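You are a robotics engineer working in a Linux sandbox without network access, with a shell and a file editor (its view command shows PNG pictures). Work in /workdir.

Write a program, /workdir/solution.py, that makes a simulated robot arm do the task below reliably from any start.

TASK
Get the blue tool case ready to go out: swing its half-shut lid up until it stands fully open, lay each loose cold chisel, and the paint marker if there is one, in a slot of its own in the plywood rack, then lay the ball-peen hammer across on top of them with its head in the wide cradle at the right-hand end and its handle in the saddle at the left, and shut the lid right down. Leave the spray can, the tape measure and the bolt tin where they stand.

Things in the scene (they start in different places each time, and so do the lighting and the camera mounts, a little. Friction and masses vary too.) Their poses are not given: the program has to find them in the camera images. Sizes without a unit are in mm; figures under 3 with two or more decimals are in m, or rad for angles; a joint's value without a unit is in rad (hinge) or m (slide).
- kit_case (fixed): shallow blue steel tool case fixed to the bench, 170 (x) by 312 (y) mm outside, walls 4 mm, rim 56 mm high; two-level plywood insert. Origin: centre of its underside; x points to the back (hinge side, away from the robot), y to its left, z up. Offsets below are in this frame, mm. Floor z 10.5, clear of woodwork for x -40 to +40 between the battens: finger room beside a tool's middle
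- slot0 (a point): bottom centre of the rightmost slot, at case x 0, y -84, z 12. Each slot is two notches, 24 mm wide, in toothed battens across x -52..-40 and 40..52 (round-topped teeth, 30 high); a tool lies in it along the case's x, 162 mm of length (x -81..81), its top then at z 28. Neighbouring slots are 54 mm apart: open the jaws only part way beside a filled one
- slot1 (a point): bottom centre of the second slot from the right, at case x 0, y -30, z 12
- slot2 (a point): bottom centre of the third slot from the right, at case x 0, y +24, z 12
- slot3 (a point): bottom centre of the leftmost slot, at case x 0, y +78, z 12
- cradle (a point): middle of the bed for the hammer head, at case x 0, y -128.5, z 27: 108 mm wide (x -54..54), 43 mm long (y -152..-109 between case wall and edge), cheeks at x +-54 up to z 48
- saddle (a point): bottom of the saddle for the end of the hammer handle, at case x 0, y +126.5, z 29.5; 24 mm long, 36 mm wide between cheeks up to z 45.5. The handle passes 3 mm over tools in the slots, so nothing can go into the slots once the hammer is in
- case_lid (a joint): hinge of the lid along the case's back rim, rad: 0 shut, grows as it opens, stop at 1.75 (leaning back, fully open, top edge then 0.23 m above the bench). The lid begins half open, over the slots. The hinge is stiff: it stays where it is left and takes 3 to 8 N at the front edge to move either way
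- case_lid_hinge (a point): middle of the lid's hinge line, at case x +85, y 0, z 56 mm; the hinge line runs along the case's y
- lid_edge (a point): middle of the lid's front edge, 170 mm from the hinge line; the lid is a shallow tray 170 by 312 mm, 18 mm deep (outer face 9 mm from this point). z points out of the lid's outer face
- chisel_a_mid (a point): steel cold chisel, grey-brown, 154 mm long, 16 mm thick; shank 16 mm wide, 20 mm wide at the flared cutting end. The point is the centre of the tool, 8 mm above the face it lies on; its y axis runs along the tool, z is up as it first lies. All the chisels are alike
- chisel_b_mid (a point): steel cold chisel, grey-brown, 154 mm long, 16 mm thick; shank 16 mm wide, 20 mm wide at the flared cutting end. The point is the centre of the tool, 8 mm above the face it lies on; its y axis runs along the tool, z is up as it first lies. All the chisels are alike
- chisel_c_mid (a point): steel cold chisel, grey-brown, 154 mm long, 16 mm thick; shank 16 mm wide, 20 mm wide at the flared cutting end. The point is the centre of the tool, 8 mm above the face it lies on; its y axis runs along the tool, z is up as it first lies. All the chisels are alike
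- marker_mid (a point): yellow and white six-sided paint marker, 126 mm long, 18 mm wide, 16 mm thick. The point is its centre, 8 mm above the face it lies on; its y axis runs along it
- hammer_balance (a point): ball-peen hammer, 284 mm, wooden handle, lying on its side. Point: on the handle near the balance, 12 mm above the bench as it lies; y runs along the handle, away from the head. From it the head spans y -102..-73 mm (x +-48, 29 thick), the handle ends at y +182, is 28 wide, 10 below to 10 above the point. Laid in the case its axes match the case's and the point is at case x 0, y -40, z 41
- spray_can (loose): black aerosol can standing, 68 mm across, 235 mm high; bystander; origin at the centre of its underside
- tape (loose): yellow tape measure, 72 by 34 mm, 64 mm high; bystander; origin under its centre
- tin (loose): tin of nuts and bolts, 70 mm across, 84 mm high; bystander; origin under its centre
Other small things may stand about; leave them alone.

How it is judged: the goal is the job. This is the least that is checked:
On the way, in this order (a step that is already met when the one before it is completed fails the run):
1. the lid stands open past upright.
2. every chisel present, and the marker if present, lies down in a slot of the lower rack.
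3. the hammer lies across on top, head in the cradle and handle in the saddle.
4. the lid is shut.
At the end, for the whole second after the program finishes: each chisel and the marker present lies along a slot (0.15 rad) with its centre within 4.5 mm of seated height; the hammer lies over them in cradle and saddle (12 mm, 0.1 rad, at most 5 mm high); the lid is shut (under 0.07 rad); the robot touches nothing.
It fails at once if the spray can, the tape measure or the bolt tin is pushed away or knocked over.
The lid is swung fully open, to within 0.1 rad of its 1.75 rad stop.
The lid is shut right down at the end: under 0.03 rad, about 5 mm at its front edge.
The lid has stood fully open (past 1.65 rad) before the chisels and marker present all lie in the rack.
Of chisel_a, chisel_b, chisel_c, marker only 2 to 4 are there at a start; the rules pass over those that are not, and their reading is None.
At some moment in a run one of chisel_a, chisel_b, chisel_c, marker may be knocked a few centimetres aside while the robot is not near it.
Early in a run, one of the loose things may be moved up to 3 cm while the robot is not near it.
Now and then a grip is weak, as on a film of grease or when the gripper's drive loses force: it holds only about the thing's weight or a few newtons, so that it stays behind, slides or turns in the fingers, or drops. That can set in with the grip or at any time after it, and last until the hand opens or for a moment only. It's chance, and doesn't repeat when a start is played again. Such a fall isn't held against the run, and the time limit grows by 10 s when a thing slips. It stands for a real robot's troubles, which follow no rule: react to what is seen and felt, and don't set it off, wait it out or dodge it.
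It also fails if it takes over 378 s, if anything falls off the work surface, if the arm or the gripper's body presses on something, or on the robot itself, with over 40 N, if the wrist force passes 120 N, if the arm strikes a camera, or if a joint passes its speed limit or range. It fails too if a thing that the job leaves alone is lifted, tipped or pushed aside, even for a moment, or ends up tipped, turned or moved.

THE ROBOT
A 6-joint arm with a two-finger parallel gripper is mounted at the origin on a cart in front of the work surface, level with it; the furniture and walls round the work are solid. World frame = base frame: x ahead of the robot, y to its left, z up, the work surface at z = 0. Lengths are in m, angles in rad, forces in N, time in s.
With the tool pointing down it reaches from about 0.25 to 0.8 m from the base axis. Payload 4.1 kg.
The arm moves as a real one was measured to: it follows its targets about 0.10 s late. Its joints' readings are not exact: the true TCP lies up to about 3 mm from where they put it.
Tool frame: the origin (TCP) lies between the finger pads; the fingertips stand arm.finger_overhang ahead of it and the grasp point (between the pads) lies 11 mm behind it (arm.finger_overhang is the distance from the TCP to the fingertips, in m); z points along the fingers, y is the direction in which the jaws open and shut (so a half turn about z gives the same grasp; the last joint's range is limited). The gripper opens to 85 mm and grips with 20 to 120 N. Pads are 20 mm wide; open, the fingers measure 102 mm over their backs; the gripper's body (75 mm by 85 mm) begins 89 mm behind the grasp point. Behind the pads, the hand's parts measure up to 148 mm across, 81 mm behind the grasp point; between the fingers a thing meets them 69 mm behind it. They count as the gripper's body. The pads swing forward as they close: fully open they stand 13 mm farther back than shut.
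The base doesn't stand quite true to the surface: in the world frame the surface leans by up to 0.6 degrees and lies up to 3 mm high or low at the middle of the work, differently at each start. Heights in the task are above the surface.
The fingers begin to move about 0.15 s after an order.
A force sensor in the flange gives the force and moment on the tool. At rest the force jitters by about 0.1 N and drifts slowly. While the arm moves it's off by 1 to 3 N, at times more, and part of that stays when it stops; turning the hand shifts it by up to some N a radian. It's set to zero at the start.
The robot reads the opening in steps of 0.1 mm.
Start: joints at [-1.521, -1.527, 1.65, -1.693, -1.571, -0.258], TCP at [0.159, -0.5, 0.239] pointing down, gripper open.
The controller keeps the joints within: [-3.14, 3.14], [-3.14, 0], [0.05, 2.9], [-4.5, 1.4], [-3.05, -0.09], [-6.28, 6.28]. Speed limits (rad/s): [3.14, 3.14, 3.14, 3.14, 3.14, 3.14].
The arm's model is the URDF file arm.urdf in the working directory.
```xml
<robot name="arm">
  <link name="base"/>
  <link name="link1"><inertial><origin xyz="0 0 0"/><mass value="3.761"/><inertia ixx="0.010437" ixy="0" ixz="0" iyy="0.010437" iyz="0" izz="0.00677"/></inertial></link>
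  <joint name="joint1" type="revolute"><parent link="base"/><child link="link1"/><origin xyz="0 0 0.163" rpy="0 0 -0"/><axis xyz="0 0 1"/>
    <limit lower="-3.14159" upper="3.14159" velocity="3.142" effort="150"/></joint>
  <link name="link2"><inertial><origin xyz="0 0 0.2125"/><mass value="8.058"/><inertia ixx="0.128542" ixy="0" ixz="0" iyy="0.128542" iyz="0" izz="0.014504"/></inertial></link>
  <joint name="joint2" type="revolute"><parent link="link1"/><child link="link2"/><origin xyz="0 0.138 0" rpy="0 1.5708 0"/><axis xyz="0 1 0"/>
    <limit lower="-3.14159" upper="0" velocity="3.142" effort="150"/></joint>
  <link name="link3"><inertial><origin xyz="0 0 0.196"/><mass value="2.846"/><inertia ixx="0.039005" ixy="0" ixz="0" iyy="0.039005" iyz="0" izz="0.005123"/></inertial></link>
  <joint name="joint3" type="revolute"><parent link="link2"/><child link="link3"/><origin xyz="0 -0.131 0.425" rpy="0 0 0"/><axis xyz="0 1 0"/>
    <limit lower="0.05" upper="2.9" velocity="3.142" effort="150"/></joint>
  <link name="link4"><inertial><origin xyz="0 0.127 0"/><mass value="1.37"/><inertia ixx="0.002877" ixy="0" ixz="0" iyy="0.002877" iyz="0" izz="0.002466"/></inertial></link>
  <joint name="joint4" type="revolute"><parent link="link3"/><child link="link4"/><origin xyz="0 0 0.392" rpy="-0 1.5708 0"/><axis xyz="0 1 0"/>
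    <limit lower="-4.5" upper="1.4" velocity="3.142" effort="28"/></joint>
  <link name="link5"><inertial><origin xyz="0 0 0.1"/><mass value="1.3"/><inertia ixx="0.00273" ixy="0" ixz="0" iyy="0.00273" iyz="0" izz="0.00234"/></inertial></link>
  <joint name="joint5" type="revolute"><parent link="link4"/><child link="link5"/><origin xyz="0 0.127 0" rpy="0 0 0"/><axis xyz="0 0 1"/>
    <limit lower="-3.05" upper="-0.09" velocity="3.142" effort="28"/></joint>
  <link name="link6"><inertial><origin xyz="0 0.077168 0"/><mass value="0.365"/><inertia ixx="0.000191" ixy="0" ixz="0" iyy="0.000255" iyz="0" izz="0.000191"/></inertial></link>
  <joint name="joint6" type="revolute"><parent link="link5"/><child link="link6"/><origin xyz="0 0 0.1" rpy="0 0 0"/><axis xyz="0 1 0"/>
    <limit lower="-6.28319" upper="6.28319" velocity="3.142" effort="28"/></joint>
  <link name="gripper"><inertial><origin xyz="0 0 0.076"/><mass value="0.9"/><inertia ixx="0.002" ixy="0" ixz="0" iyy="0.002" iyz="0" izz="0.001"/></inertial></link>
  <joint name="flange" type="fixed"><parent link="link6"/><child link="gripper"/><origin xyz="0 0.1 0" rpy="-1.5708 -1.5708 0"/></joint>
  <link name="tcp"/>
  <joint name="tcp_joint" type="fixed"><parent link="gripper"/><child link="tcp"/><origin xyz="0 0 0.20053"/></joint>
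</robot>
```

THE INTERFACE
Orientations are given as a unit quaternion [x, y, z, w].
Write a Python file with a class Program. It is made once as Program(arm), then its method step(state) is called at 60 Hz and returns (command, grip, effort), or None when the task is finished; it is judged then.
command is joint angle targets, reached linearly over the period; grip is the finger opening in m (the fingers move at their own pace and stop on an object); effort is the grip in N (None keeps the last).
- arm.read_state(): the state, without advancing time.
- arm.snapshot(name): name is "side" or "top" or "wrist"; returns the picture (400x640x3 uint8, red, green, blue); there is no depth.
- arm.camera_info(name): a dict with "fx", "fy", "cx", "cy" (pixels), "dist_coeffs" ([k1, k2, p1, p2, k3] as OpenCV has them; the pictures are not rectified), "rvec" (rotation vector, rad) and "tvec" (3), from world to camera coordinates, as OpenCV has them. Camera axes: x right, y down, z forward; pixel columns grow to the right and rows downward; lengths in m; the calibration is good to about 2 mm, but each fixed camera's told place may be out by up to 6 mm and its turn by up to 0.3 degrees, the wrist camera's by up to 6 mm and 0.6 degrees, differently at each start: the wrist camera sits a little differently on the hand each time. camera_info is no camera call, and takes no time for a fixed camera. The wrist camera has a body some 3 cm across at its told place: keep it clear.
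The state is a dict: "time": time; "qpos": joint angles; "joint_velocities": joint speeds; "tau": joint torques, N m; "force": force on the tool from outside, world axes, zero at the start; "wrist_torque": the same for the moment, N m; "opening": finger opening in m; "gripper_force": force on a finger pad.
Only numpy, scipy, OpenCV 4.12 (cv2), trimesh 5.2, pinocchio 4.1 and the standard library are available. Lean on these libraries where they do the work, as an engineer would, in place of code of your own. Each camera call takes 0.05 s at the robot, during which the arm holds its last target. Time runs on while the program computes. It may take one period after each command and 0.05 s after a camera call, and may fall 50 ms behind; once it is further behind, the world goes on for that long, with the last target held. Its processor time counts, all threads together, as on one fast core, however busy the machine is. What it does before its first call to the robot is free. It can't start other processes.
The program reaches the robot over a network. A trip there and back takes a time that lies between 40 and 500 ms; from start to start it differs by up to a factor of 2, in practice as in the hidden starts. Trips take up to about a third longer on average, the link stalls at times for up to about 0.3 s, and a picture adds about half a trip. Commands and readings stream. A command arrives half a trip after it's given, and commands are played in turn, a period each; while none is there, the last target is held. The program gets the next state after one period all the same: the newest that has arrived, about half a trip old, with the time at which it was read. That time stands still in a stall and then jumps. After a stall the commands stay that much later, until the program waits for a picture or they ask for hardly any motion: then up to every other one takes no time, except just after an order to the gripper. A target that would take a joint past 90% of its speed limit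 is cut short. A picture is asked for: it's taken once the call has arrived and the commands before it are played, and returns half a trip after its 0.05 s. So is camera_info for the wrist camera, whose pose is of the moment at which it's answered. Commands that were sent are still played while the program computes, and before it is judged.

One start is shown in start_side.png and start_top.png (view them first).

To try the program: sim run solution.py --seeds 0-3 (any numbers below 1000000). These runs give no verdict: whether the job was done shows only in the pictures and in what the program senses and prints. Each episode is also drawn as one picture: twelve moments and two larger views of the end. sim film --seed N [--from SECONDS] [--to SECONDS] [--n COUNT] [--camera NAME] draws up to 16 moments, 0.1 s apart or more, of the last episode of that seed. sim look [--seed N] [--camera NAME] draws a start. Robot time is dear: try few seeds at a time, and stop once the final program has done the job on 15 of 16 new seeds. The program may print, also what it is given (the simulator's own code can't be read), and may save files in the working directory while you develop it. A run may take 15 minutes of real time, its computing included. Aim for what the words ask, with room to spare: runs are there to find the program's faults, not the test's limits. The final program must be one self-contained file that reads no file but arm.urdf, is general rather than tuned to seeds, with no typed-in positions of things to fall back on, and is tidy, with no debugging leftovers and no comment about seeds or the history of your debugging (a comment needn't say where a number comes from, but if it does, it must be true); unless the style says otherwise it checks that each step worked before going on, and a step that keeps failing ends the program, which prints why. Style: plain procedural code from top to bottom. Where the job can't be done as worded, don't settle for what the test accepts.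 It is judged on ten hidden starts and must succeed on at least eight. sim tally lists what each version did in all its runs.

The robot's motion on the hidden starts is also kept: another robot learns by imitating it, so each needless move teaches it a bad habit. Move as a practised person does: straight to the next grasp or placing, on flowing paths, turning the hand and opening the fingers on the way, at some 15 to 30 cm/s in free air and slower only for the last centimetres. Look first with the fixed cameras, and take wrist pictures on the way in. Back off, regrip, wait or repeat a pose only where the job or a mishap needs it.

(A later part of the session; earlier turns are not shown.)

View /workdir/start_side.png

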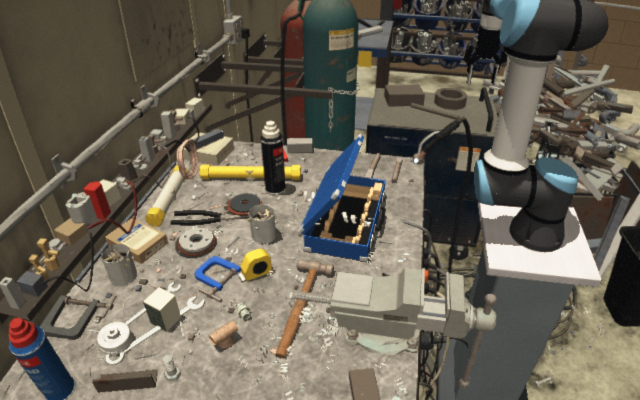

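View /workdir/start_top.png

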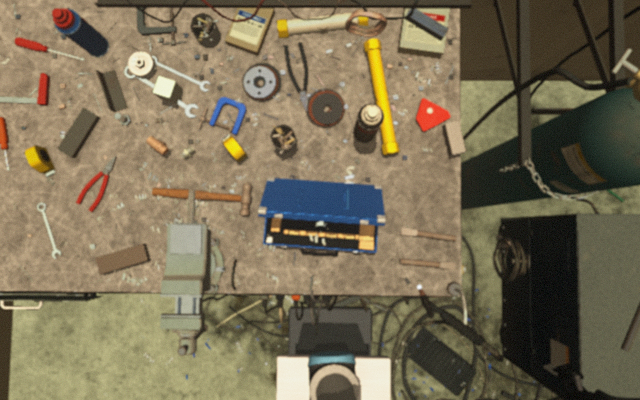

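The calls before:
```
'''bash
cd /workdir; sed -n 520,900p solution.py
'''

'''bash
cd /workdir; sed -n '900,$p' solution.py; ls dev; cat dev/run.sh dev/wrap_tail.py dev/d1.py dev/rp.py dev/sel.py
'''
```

```text
def slot_of(job, kind, pose):
    """The slot in which a tool at this pose lies seated, or None."""
    local = inv(job.case) @ pose
    x, y, z = local[:3, 3]
    slot = int(abs(SLOT_Y - y).argmin())
    seated = (abs(y - SLOT_Y[slot]) < 0.006 and abs(wrap(heading(local), np.pi)) < 0.12
              and abs(x) + KINDS[kind].span[1] < CASE_X - 0.0015 and z < SLOT_Z + 0.019)
    return slot if seated else None


def slot_looks_filled(job, view, slot):
    """Whether something brighter than the black floor lies along a slot, between the battens."""
    seat = job.case @ frame((0, SLOT_Y[slot], SLOT_Z + 0.008))
    patch = strip(view, view.cues['light'], seat, np.linspace(-0.034, 0.034, 18), [-0.016, -0.004, 0.004, 0.016])
    return np.percentile(patch[:, 1:3].min(1) - patch[:, [0, 3]].min(1), 20) > 0.2


def update_tools(job, view, close_up=True):
    """Match what the view shows to the known tools, and add any new ones. Returns those that were seen."""
    seen = []
    for kind in ('chisel', 'marker'):
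        known, poses = [t for t in job.tools if t.kind == kind], find_things(job, view, kind, close_up)
        gaps = np.array([[norm(t.pose[:2, 3] - p[:2, 3]) for t in known] for p in poses])
        gaps = gaps.reshape(len(poses), len(known))
        allowed = [0.3 if t.lost else 0.08 for t in known]
        pairs = zip(*linear_sum_assignment(np.where(gaps < allowed, gaps, 1.0)))
        matches = {i: known[j] for i, j in pairs if gaps[i, j] < allowed[j]}
        for i, pose in enumerate(poses):
            tool = matches.get(i)
            if tool is None and len(known) < (3 if kind == 'chisel' else 1) and not over_case(job, pose[:3, 3]):
                tool = SimpleNamespace(kind=kind, tries=0)
                known.append(tool)
                job.tools.append(tool)
            if tool is not None:
                tool.pose, tool.slot, tool.lost = pose, slot_of(job, kind, pose), False
                seen.append(id(tool))
    return seen


def pose_in_hand(job, view, thing, expected):
    """Where a held thing now lies in the hand, given where it was gripped: it may have slid or turned."""
    hand, cue = hand_frame(job.pose), colour_cues(job, view)[thing.kind]
    grip = frame(apply(inv(expected), (0, 0, 0)) * (1, 0, 0))
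    points = thing_outline(view, thing.kind, hand @ expected)
    keep = apply(expected, points[:, 0])[:, 0] > PAD_HALF + 0.002
    if keep.sum() < 12:
        return expected
    probes = np.stack([points[keep, 0] + k * (points[keep, 2] - points[keep, 0]) for k in (1.5, -1.5)])
    changes = grid(np.arange(-0.024, 0.025, 0.002), np.arange(-0.8, 0.81, 0.1)).reshape(-1, 2)
    poses = [expected @ grip @ frame(rotvec=(0, pitch, 0)) @ inv(grip) @ frame((slide, 0, 0))
             for slide, pitch in changes]
    values = sample(cue, project(view, np.array([apply(hand @ pose, probes) for pose in poses])))
    scores = (values[:, 0] - values[:, 1]).mean(1) - abs(changes) @ (2.0, 0.1)
    pose, seen = fit_thing(view, thing.kind, hand @ poses[scores.argmax()], (0.004, 0.001, 0.001, 0.04, 0.001), 0, keep)
    job.note('in hand', thing.kind, changes[scores.argmax()], scores.max(), seen.mean(), (inv(hand @ expected) @ pose)[:3, 3], pin.log3((inv(hand @ expected) @ pose)[:3, :3]))
    return inv(hand) @ pose if seen.mean() > 0.5 else expected


# ---------------------------------------------------------------- moving

def tcp_frame(job, q):
    pin.framesForwardKinematics(job.model, job.data, q)
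    return job.data.oMf[job.tcp].homogeneous.copy()


def aim(job, pose):
    """Make a hand pose the arm's target."""
    goal, q = hand_frame(pose), job.q
    for _ in range(3):
        now = tcp_frame(job, q)
        error = np.r_[goal[:3, 3] - now[:3, 3], pin.log3(goal[:3, :3] @ now[:3, :3].T)]
        q = q + np.linalg.solve(pin.computeFrameJacobian(job.model, job.data, q, job.tcp, pin.LOCAL_WORLD_ALIGNED), error)
    job.pose, job.q = np.array(pose), q


def measured_pose(job):
    T = tcp_frame(job, job.state['qpos'])
    return np.r_[T[:3, 3], job.pose[3] + wrap(heading(T) - job.pose[3])]


def trajectory(start, legs, easing):
    """Poses, a period apart, along legs of (pose, speed); starts, corners and stops are rounded off over easing s."""
    poses = np.array([start] + [pose for pose, _ in legs])
    lengths = norm(np.diff(poses, axis=0) * (1, 1, 1, TURN_RADIUS), axis=1)
    times = np.r_[0, np.cumsum(lengths / [speed for _, speed in legs] + 1e-6)]
    window = np.hanning(int(easing / PERIOD))
    ticks = np.arange(-easing, times[-1] + easing, PERIOD)
    return np.array([np.convolve(np.interp(ticks, times, column), window / window.sum(), 'valid')
                     for column in poses.T]).T


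def hold(seconds):
    for _ in range(round(seconds / PERIOD)):
        yield


def move(job, *legs, limit=35.0, carrying=False, spread=None, easing=0.45, watch=0.0):
    """Follow the legs and go on feeling for watch s. Returns None, or 'blocked' or 'dropped' if it stopped short.

    The fingers go to the opening spread once they are above the case's rim."""
    poses = trajectory(job.pose, legs, easing)
    if not job.touching:
        job.rest = job.state['force'].copy()
    limit, job.touching = limit + norm(job.state['force'] - job.rest), False
    for pose in list(poses) + [poses[-1]] * round(watch / PERIOD):
        velocity = pose - job.pose
        aim(job, pose)
        if spread is not None and pose[2] > job.case[2, 3] + RIM + 0.015:
            job.opening = spread
        yield
        if norm(job.state['force'] - job.rest) > limit:
            job.touching = True
            for pose in trajectory(job.pose, [(measured_pose(job), FAST)], 0.12):
                aim(job, pose)
                yield
            return 'blocked'
        if carrying and job.state['opening'] < 0.008:
            for share in np.linspace(1, 0, 12):
                aim(job, job.pose + share * velocity)
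                yield
            return 'dropped'
    return None


def travel(job, *legs, spread=None):
    """A move with an empty hand, on which nothing should be met."""
    if (yield from move(job, *legs, spread=spread)):
        raise StepFailed('the hand ran into something')


def raised(pose, height):
    return np.r_[pose[:2], max(pose[2], height), pose[3]]


def above(pose, height):
    return pose + (0, 0, height, 0)


def route(job, start, goal, speed):
    """Legs from start to goal, around the front of the open lid if it stands in the way."""
    legs, ends = [], [in_case_frame(job, start), in_case_frame(job, goal)]
    for (x, y, z), (_, other_y, _), pose in zip(ends, ends[::-1], (start, goal)):
        if x > 0.03 and abs(y) > CASE_Y and other_y * np.sign(y) < CASE_Y:
            corner = apply(job.case, (0.015, np.sign(y) * min(abs(y), CASE_Y + 0.09), z))
            legs.append((np.r_[corner, pose[3] + 0.15 * (start[3] + goal[3] - 2 * pose[3])], speed))
    return legs + [(goal, speed)]


def go_to(job, goal):
    """Rise out of whatever the empty hand is in and go to a pose above the work."""
    up = raised(job.pose, job.case[2, 3] + 0.085)
    yield from travel(job, (up, BRISK), *route(job, up, goal, FAST), spread=NARROW)


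def wrist_view(job):
    for _ in range(TRIES):
        yield from hold(0.12)
        rgb = job.arm.snapshot('wrist')
        job.state = job.arm.read_state()
        if abs(job.state['qpos'] - job.q).max() < 0.002:
            break
    return make_view(rgb, job.lens, tcp_frame(job, job.state['qpos']) @ job.mount)


def look(job):
    """A wrist picture. One taken over the case also corrects its place, as the arm's readings put it from here."""
    view = yield from wrist_view(job)
    if over_case(job, job.pose):
        fit_case(job, view)
    return view


def close_fingers(job, effort):
    """Grip. Says whether the fingers hold something firmly."""
    job.opening, job.effort = 0.0, effort
    for _ in range(round(2.0 / PERIOD)):
        before = job.state
        yield
        still = job.state['time'] > before['time'] and abs(job.state['opening'] - before['opening']) < 0.00015
        if job.state['opening'] < 0.008:
            return False
        if still and job.state['gripper_force'] > 0.6 * effort:
            return True
    return False


def open_fingers(job, opening):
    job.opening = opening
    clear = min(job.state['opening'] + 0.008, opening - 0.002)
    for _ in range(round(2.0 / PERIOD)):
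        yield
        if job.state['opening'] > clear:
            return
    raise StepFailed('the fingers do not open')


# ---------------------------------------------------------------- picking and placing

def lid_clearance(job, pose):
    """The least distance from the hand's linkage, body and camera to the open lid."""
    parts = np.concatenate([grid([-0.02, 0.02], [-0.062, 0, 0.062], [-0.06, -0.1]).reshape(-1, 3),
                            grid([-0.038, 0.038], [-0.043, 0.043], [-0.1, -0.15, -0.2]).reshape(-1, 3),
                            job.mount[:3, 3] + grid(*[[-0.016, 0.016]] * 3).reshape(-1, 3)])
    local = apply(inv(job.case @ lid_frame(job.lid)) @ hand_frame(pose), parts)
    beyond = np.maximum((-LID_LENGTH, -CASE_Y, 0) - local, local - (0, CASE_Y, 1.0 if over_case(job, pose) else LID_DEPTH))
    return beyond.max(1).min()


def hand_yaw(job, thing, point):
    """The hand's yaw for a thing: the jaws across it, the camera towards the hammer's head or away from the lid."""
    liked = heading(job.case) - (0.9 * np.pi if over_case(job, point) else 0.55 * np.pi)
    if thing.kind == 'hammer':
        return liked + wrap(heading(thing.pose) - liked)
    return liked + wrap(heading(thing.pose) - liked, np.pi)


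def plan_grip(job, thing):
    """The hand pose and opening for a grip as near the thing's balance as the things around it allow."""
    shape, to_case, options = KINDS[thing.kind], inv(job.case), []
    others = [apply(t.pose, grid(np.linspace(*KINDS[t.kind].span, 40), [0.0], [0.0]).reshape(-1, 3))
              for t in job.tools if t is not thing and t.slot is None]
    for shift in (0, 0.008, -0.008, 0.016, -0.016, 0.024, -0.024):
        point = apply(thing.pose, (shape.hold + shift, 0, 0))
        tip = point[2] - shape.lying + 0.0025
        pose = np.r_[point[:2], tip + tip_reach(job, shape.width), hand_yaw(job, thing, point)]
        near_lid = max(0.0, 0.012 - lid_clearance(job, pose))
        for opening in (NARROW, 0.040, shape.width + 0.012):
            across = np.linspace(shape.width / 2 + 0.002, opening / 2 + FINGER + 0.002, 8)
            tips = grid(np.linspace(-0.012, 0.012, 7), np.r_[across, -across], [tip_reach(job, shape.width)])
            tips = apply(hand_frame(pose), tips.reshape(-1, 3))
            local = apply(to_case, tips)
            clash = np.mean(ground_height(job, local, thing) > local[:, 2])
            clash += sum(np.mean(norm(tips[:, None] - other, axis=2).min(1) < 0.010) for other in others)
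            options.append((clash + 10 * near_lid + abs(shift) + 0.3 * (NARROW - opening), pose, opening))
    return min(options, key=lambda option: option[0])[1:]


def pick(job, thing):
    """Go down from the viewpoint and grip. Returns the thing's pose in the hand, or None if that failed."""
    pose, job.opening = plan_grip(job, thing)
    lined_up = raised(above(pose, 0.045), job.case[2, 3] + 0.08 if over_case(job, pose, 0.05) else 0.0)
    turning = abs(pose[3] - job.pose[3]) > 0.5
    trouble = yield from move(job, (lined_up, FAST), (above(pose, 0.012), BRISK), (pose, SLOW),
                              limit=25.0 if turning else 15.0)
    job.note('pick', thing.kind, pose, job.opening, trouble)
    if trouble and job.pose[2] > pose[2] + 0.004:
        return None
    if trouble:
        yield from move(job, (above(job.pose, 0.002), SLOW), easing=0.2)
    opening = job.opening
    if not (yield from close_fingers(job, KINDS[thing.kind].effort)):
        yield from open_fingers(job, opening)
        return None
    held = inv(hand_frame(job.pose)) @ thing.pose
    facing = np.sign(held[0, 0])
    pitch = np.arcsin(held[2, 0])
    return frame((held[0, 3], 0, held[2, 3]), (np.pi, 0, 0)) @ frame(rotvec=(0, 0, np.pi * (facing < 0))) @ frame(rotvec=(0, pitch, 0))


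def placing_pose(job, held, seat, turn):
    """The hand pose that brings a held thing's origin to seat, in the case's frame, once it has come level."""
    to_grip = apply(inv(held), (0, 0, 0))
    skew = wrap(heading(held), np.pi)
    pose = case_pose(job, *seat, turn + skew)
    level = frame(rotvec=(0, 0, pose[3] - heading(held)))
    return pose + np.r_[apply(level, to_grip), 0]


def carry_and_place(job, thing, held, lift, seat, turn, release):
    """Carry a gripped thing along the lift legs to the case, look at it and lay it down. Says if all went well."""
    hover = above(placing_pose(job, held, seat, turn), 0.092 - seat[2])
    trouble = yield from move(job, *lift, *route(job, lift[-1][0], hover, FAST), carrying=True)
    if not trouble:
        view = yield from look(job)
        trouble = 'dropped' if job.state['opening'] < 0.008 else None
    if not trouble:
        pose = placing_pose(job, pose_in_hand(job, view, thing, held), seat, turn)
        trouble = yield from move(job, (above(pose, 0.085 - seat[2]), BRISK), (above(pose, 0.022), BRISK),
                                  (above(pose, 0.0005), SLOW), limit=22.0, carrying=True, watch=0.1)
        if trouble == 'blocked' and job.pose[2] < pose[2] + 0.004:
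            trouble = None
    job.note('place', thing.kind, job.pose, trouble)
    if trouble:
        print(f'The {thing.kind} was {trouble} on the way; looking for it again.')
    thing.pose, thing.lost = hand_frame(measured_pose(job)) @ held, bool(trouble)
    if trouble != 'dropped':
        yield from open_fingers(job, release)
    return not trouble


# ---------------------------------------------------------------- the steps

def rack_viewpoint(job):
    return case_pose(job, 0.035, 0.0, 0.17)


def viewpoint(job, thing):
    """Where the wrist camera sees all of a thing between the fingers, on the way down to it."""
    point = apply(thing.pose, (KINDS[thing.kind].hold, 0, 0))
    if over_case(job, point, 0.03):
        return case_pose(job, 0.0, -0.02, 0.2, -np.pi / 2) if thing.kind == 'hammer' else rack_viewpoint(job)
    pose = np.r_[point[:2], job.case[2, 3] + 0.13, hand_yaw(job, thing, point)]
    pose[:3] = apply(hand_frame(pose), (0, -0.014, 0))
    return pose if lid_clearance(job, pose) > 0.012 else raised(pose, job.case[2, 3] + 0.25)


def well_placed_to_see(job, thing):
    offset = viewpoint(job, thing) - job.pose
    return norm(offset[:2]) < 0.03 and abs(offset[3]) < 0.4


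def lookouts(job):
    """High viewpoints that together cover the bench round the case."""
    return [case_pose(job, 0.0, y, 0.27, turn) for y, turn in ((0.0, -np.pi), (-0.24, -np.pi / 2), (0.26, -np.pi / 2))]


def look_for(job, thing, update):
    """Bring the hand over a thing and measure it there; update(view) says whether the view showed it."""
    spare, goal = lookouts(job), viewpoint(job, thing)
    for _ in range(8):
        yield from go_to(job, goal)
        view = yield from look(job)
        if update(view):
            if well_placed_to_see(job, thing):
                return view
            goal = viewpoint(job, thing)
        elif spare:
            thing.lost = True
            goal = spare.pop(int(np.argmin([norm(pose[:2] - thing.pose[:2, 3]) for pose in spare])))
        else:
            break
    raise StepFailed(f'cannot find the {thing.kind}')


def push_lid_back(job, end):
    """Hook the fingers under the lid's front edge and push it along its arc. They rise a little faster than the
    edge does, so that their friction lifts it; otherwise a low lid jams against them."""
    def pushing(angle):
        x, _, z = apply(lid_frame(angle), (-LID_LENGTH, 0, 0))
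        depth = np.interp(angle - job.lid, (-0.1, 0.4), (0.034, 0.014))
        return case_pose(job, x - PAD_HALF, 0.0, z - depth + tip_reach(job, NARROW))

    arc = [(pushing(angle), 2 * SLOW if abs(angle - job.lid) < 0.09 else BRISK)
           for angle in np.linspace(job.lid - 0.16, end - 0.06, 24)]
    yield from move(job, *arc, (pushing(end), SLOW), limit=45.0)


def open_lid(job):
    x, _, z = apply(lid_frame(job.lid), (-LID_LENGTH, 0, 0))
    yield from travel(job, (case_pose(job, x - 0.065, 0.0, max(z, 0.2)), FAST))
    if not fit_case(job, (yield from wrist_view(job)), height=0.003, tilt=0.005, swing=0.2, search=30):
        raise StepFailed('the wrist camera does not find the case where the top camera saw it')
    job.opening = NARROW
    for attempt in range(3):
        yield from push_lid_back(job, LID_STOP - 0.02 + 0.015 * attempt)
        back = min(0.04, in_case_frame(job, job.pose)[0] - 0.02)
        yield from travel(job, (case_pose(job, back, -0.03, 0.21), FAST))
        view = yield from wrist_view(job)
        scan_lid(job, view, np.arange(job.lid - 0.1, LID_STOP + 0.03, 0.04))
        seen = fit_case(job, view, height=0.001, tilt=0.003, swing=0.2)
        job.note('lid', job.lid, job.case[:3, 3], pin.log3(job.case[:3, :3]))
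        if seen and job.lid > LID_STOP - 0.06:
            return
    raise StepFailed(f'the lid stays at {job.lid:.2f} rad')


def rack_tool(job, tool):
    """One try at bringing a chisel or the marker to a free slot."""
    yield from look_for(job, tool, lambda view: id(tool) in update_tools(job, view))
    if tool.slot is not None:
        return
    held = yield from pick(job, tool)
    if held is None:
        print(f'No firm grip on the {tool.kind}; looking at it again.')
        return
    slot = next(s for s in (1, 2, 3, 0) if all(t.slot != s for t in job.tools))  # least finger room in slot 0
    lift = [(above(job.pose, 0.01), 2 * SLOW), (raised(above(job.pose, 0.04), job.case[2, 3] + 0.092), FAST)]
    seat = (0.0, SLOT_Y[slot], SLOT_Z + KINDS[tool.kind].lying)
    if (yield from carry_and_place(job, tool, held, lift, seat, -np.pi, release=0.027)):
        tool.slot = slot
```

```text


def rack_tools(job):
    """Rack the tools, front ones first, until a look at the rack shows every one of them seated."""
    for _ in range(TRIES):
        while loose := [t for t in job.tools if t.slot is None]:
            tool = min(loose, key=lambda t: (not t.lost, not over_case(job, t.pose[:3, 3]), t.pose[0, 3]))
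            tool.tries += 1
            if tool.tries > TRIES:
                raise StepFailed(f'the {tool.kind} will not go into the rack')
            yield from rack_tool(job, tool)
        yield from go_to(job, rack_viewpoint(job))
        view = yield from look(job)
        seen = update_tools(job, view)
        for tool in job.tools:
            if id(tool) not in seen and not slot_looks_filled(job, view, tool.slot):
                tool.slot, tool.lost = None, True
        if all(tool.slot is not None for tool in job.tools):
            return
    raise StepFailed('the tools do not stay in the rack')


def update_hammer(job, view, close_up=True):
    poses = find_things(job, view, 'hammer', close_up)
    if poses:
        job.hammer.pose, job.hammer.lost = poses[0], False
    return bool(poses)


def hammer_is_seated(job):
    local = inv(job.case) @ job.hammer.pose
    error, handle_end = local[:3, 3] - HAMMER_SEAT, apply(local, (-0.167, 0, 0))
    job.note('hammer seat', error, wrap(heading(local) + np.pi / 2), local[2, 0])
    return (abs(error[0]) < 0.007 and abs(error[1]) < 0.010 and error[2] < 0.007
            and abs(handle_end[0]) < 0.009 and handle_end[1] > 0)


def hammer_lift(job, view):
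    """Legs that lift the hammer. On the bench the vice's screw overhangs the handle, so that is first swung out
    from under it, about the head and away from the robot, by as much as the picture shows to be hidden."""
    top = job.case[2, 3] + 0.145
    if over_case(job, job.pose, 0.03):
        return [(above(job.pose, 0.01), SLOW), (raised(above(job.pose, 0.04), job.case[2, 3] + 0.092), BRISK)]
    along, across = np.arange(-0.12, 0.04, 0.002), np.arange(-0.010, 0.0101, 0.001)
    hidden = 1 - strip(view, view.cues['handle'], job.hammer.pose, along, across).mean(1)
    hidden = np.convolve(hidden, np.ones(7) / 7, 'valid').max()
    job.note('hidden', hidden)
    head = apply(job.hammer.pose, (HEAD_AT, 0, 0))
    swing = np.sign(job.hammer.pose[1, 0]) * (0.012 + 0.026 * hidden) / 0.12

    def swung(share, height):
        turn = frame(head, (0, 0, share * swing)) @ frame(-head)
        return np.r_[apply(turn, job.pose[:3]), job.pose[3] + share * swing] + (0, 0, height, 0)

    return [(swung(0, 0.005), SLOW), (swung(0.5, 0.007), 0.12), (swung(1, 0.009), 0.12), (swung(1, 0.07), BRISK),
            (raised(swung(0.5, 0), top), FAST)]


def lay_hammer(job):
    hammer = job.hammer
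    for attempt in range(TRIES + 1):
        view = yield from look_for(job, hammer, lambda view: update_hammer(job, view))
        if hammer_is_seated(job):
            return
        if attempt == TRIES:
            break
        held = yield from pick(job, hammer)
        if held is None:
            print('No firm grip on the hammer; looking at it again.')
            continue
        yield from carry_and_place(job, hammer, held, hammer_lift(job, view), HAMMER_SEAT, -np.pi / 2, NARROW)
    raise StepFailed('the hammer will not lie in its cradle and saddle')


def pull_lid_down(job):
    """Reach over the lid, draw it forward with the shut fingers and press it down. Says if they felt the rim."""
    def pressing(angle):
        x, _, z = apply(lid_frame(angle), (-0.148, 0, LID_DEPTH))
        return case_pose(job, x + FINGER, 0.0, z + tip_reach(job, 0.0), -np.pi / 2)

    behind, shut = pressing(job.lid + 0.14), pressing(0.0)
    x, _, z = apply(lid_frame(job.lid), (-LID_LENGTH, 0, 0))
    over = case_pose(job, x - 0.05, 0.0, z + 0.04, -np.pi / 2)
    arc = [(pressing(angle), BRISK) for angle in np.linspace(max(job.lid, 0.1), 0.1, 30)]
    trouble = yield from move(job, (over, FAST), (raised(behind, over[2]), FAST), (behind, BRISK), *arc,
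                              (above(shut, 0.001), SLOW), limit=30.0)
    if not trouble:
        trouble = yield from move(job, (above(shut, -0.005), CREEP), limit=11.0, easing=0.1, watch=0.5)
    job.note('shut', trouble, job.pose[2] - shut[2])
    return trouble == 'blocked' and job.pose[2] < shut[2] + 0.002


def shut_lid(job):
    job.opening, job.effort = 0.0, 40
    for _ in range(3):
        felt_rim = yield from pull_lid_down(job)
        yield from travel(job, (above(job.pose, 0.07), BRISK))
        if felt_rim:
            return
        yield from travel(job, (case_pose(job, -0.03, 0.0, 0.28, -np.pi / 2), FAST))
        view = yield from wrist_view(job)
        scan_lid(job, view, np.arange(0.0, LID_STOP + 0.03, 0.04))
        if fit_case(job, view, swing=0.2) and job.lid < 0.02:
            return
    raise StepFailed(f'the lid will not shut; it stands at {job.lid:.2f} rad')


def survey(job):
    """Before moving: calibrate the wrist camera and find everything with the top camera."""
    arm = job.arm
    job.lens = arm.camera_info('wrist')
    job.mount = inv(tcp_frame(job, job.q)) @ told_pose(job.lens)
    fit_mount(job, arm.snapshot('wrist'), job.state['opening'])
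    info = arm.camera_info('top')
    view = make_view(arm.snapshot('top'), info, told_pose(info))
    find_case(job, view)
    update_tools(job, view, close_up=False)
    if not update_hammer(job, view, close_up=False):
        raise StepFailed('no hammer in sight')
    if not job.tools:
        raise StepFailed('no chisel or marker in sight')


def pack_case(job):
    try:
        survey(job)
        yield from open_lid(job)
        yield from rack_tools(job)
        yield from lay_hammer(job)
        yield from shut_lid(job)
        print(f'Packed {len(job.tools)} tools and the hammer, and shut the lid.')
    except StepFailed as failure:
        print(f'Giving up: {failure}.')


class Program:
    def __init__(self, arm):
        model = pin.buildModelFromUrdf('arm.urdf')
        self.job = job = SimpleNamespace(arm=arm, model=model, data=model.createData(), tcp=model.getFrameId('tcp'),
                                         opening=WIDE, effort=40, touching=False, tools=[], note=lambda *a: None,
                                         hammer=SimpleNamespace(kind='hammer', pose=None, lost=False))
        job.state = arm.read_state()
        job.q = np.array(job.state['qpos'])
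        start = tcp_frame(job, job.q)
        job.pose = np.r_[start[:3, 3], heading(start)]
        self.steps = pack_case(job)

    def step(self, state):
        self.job.state = state
        for _ in self.steps:
            return self.job.q, self.job.opening, self.job.effort
        return None
d1.py
devsol.py
drop.py
ed.py
lib.py
m.png
m2.png
m3.png
o.png
p0_0.pkl
p0_1.pkl
p1.pkl
padfit.py
per.py
pics
probe0.py
probe1.py
rec
rp.py
run.sh
s.png
sel.py
show.py
t1.py
t2.py
t3.py
t3.txt
t4.py
t5.py
top_0.png
top_1.png
top_10.png
top_11.png
top_12.png
top_13.png
top_14.png
top_15.png
top_16.png
top_17.png
top_18.png
top_19.png
top_2.png
top_20.png
top_21.png
top_22.png
top_23.png
top_24.png
top_25.png
top_26.png
top_27.png
top_28.png
top_29.png
top_3.png
top_30.png
top_31.png
top_32.png
top_33.png
top_34.png
top_35.png
top_36.png
top_37.png
top_38.png
top_39.png
top_4.png
top_40.png
top_41.png
top_42.png
top_43.png
top_44.png
top_45.png
top_46.png
top_47.png
top_48.png
top_49.png
top_5.png
top_50.png
top_51.png
top_52.png
top_53.png
top_54.png
top_55.png
top_56.png
top_57.png
top_58.png
top_59.png
top_6.png
top_7.png
top_8.png
top_9.png
touch.py
wr_0.png
wr_1.png
wr_10.png
wr_11.png
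wr_2.png
wr_3.png
wr_4.png
wr_5.png
wr_6.png
wr_7.png
wr_8.png
wr_9.png
wrap_tail.py
cd /workdir; mkdir -p dev/rec; (cat solution.py; echo "VERBOSE=${V:-1}"; [ -n "$X" ] && cat $X; cat dev/wrap_tail.py) > dev/devsol.py; sim run dev/devsol.py --seeds $1

# ---- dev recording
import pickle as _pk, os as _os, time as _time, traceback as _tb
np.set_printoptions(precision=4,suppress=True,linewidth=200)
_Base=Program
_mv=make_view
_REC={'views':[],'log':[],'notes':[]}
_JOB=[]
def make_view(rgb,info,pose):
    j=_JOB[0]
    import copy
    _REC['views'].append(dict(rgb=np.array(rgb),info=info,pose=pose.copy(),t=j.state['time'],hand=j.pose.copy(),case=getattr(j,'case',None),lid=getattr(j,'lid',None),tools=copy.deepcopy(j.tools),hammer=copy.deepcopy(j.hammer),mount=j.mount.copy(),state=j.state))
    return _mv(rgb,info,pose)
class Program(_Base):
    def __init__(s,arm):
        _Base.__init__(s,arm); _JOB.append(s.job)
        def note(*a):
            _REC['notes'].append((s.job.state['time'],a))
            if VERBOSE: print('%.1f'%s.job.state['time'],*a)
        s.job.note=note
    def step(s,st):
        try: r=_Base.step(s,st)
        except Exception: print(_tb.format_exc()); r=None
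        j=s.job
        _REC['log'].append(np.r_[st['time'],j.pose,measured_pose(j),st['force'],st['wrist_torque'],j.opening,st['opening'],st['gripper_force']])
        if r is None:
            n=len(_os.listdir('dev/rec')); f='dev/rec/%03d_%d.pkl'%(n,_os.getpid()); _pk.dump(_REC,open(f,'wb')); print(f)
        return r
SALT=0;HAMMER=False;BOTH=True
_P0=Program
_cp=carry_and_place
_ST={'n':0,'trig':None,'until':0}
def carry_and_place(job,thing,*a,**k):
    rng=np.random.default_rng(int(abs(job.case[0,3])*1e3)+_ST['n']*7+SALT); _ST['n']+=1
    first=not hasattr(thing,'_dropped'); thing._dropped=True
    if first and (thing.kind=='hammer')==HAMMER or first and BOTH:
        _ST['trig']=(thing.kind,rng.uniform(-0.26,-0.04) if thing.kind!='hammer' else rng.uniform(-0.04,0.3))
    r=yield from _cp(job,thing,*a,**k); _ST['trig']=None
    return r
class Program(_P0):
    def step(s,st):
        r=_P0.step(s,st); j=s.job
        if _ST['trig'] and r:
            y=in_case_frame(j,j.pose)[1]; k,t=_ST['trig']
            if j.pose[2]>0.07 and (y>t if k!='hammer' else y<t):
                _ST['trig']=None; _ST['until']=11; print('%.1f INJECT'%st['time'],k,round(t,3))
        if _ST['until']>0 and r:
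            _ST['until']-=1; r=(r[0],0.03,r[2])
        return r
import sys,os,time,glob,copy; os.chdir('/workdir'); sys.path[:0]=['/workdir','/workdir/dev']
import pickle, numpy as np, solution as S
from solution import *
np.set_printoptions(precision=4,suppress=True,linewidth=200)
def load(n): return pickle.load(open(glob.glob('/workdir/dev/rec/%03d_*'%n)[0],'rb'))
def at(R,t):
    v=min(R['views'][1:],key=lambda v:abs(v['t']-t))
    class A:
        finger_overhang=.008
        def read_state(s): return v['state']
    job=Program(A()).job; job.note=print
    job.case,job.lid,job.tools,job.hammer,job.mount,job.pose=v['case'],v['lid'],copy.deepcopy(v['tools']),copy.deepcopy(v['hammer']),v['mount'],v['hand']
    return job,make_view(v['rgb'],v['info'],v['pose'])
from rp import *
o=[]
for a in sys.argv[1:]:
    n,t=a.split(':'); job,v=at(load(int(n)),float(t)); im=np.uint8(v.rgb).copy(); cv2.putText(im,a,(5,20),0,.7,(0,255,0),2); o.append(im)
o+=[o[0]*0]*(-len(o)%3)
cv2.imwrite('dev/m.png',np.vstack([np.hstack(o[i:i+3]) for i in range(0,len(o),3)])[...,::-1])
```

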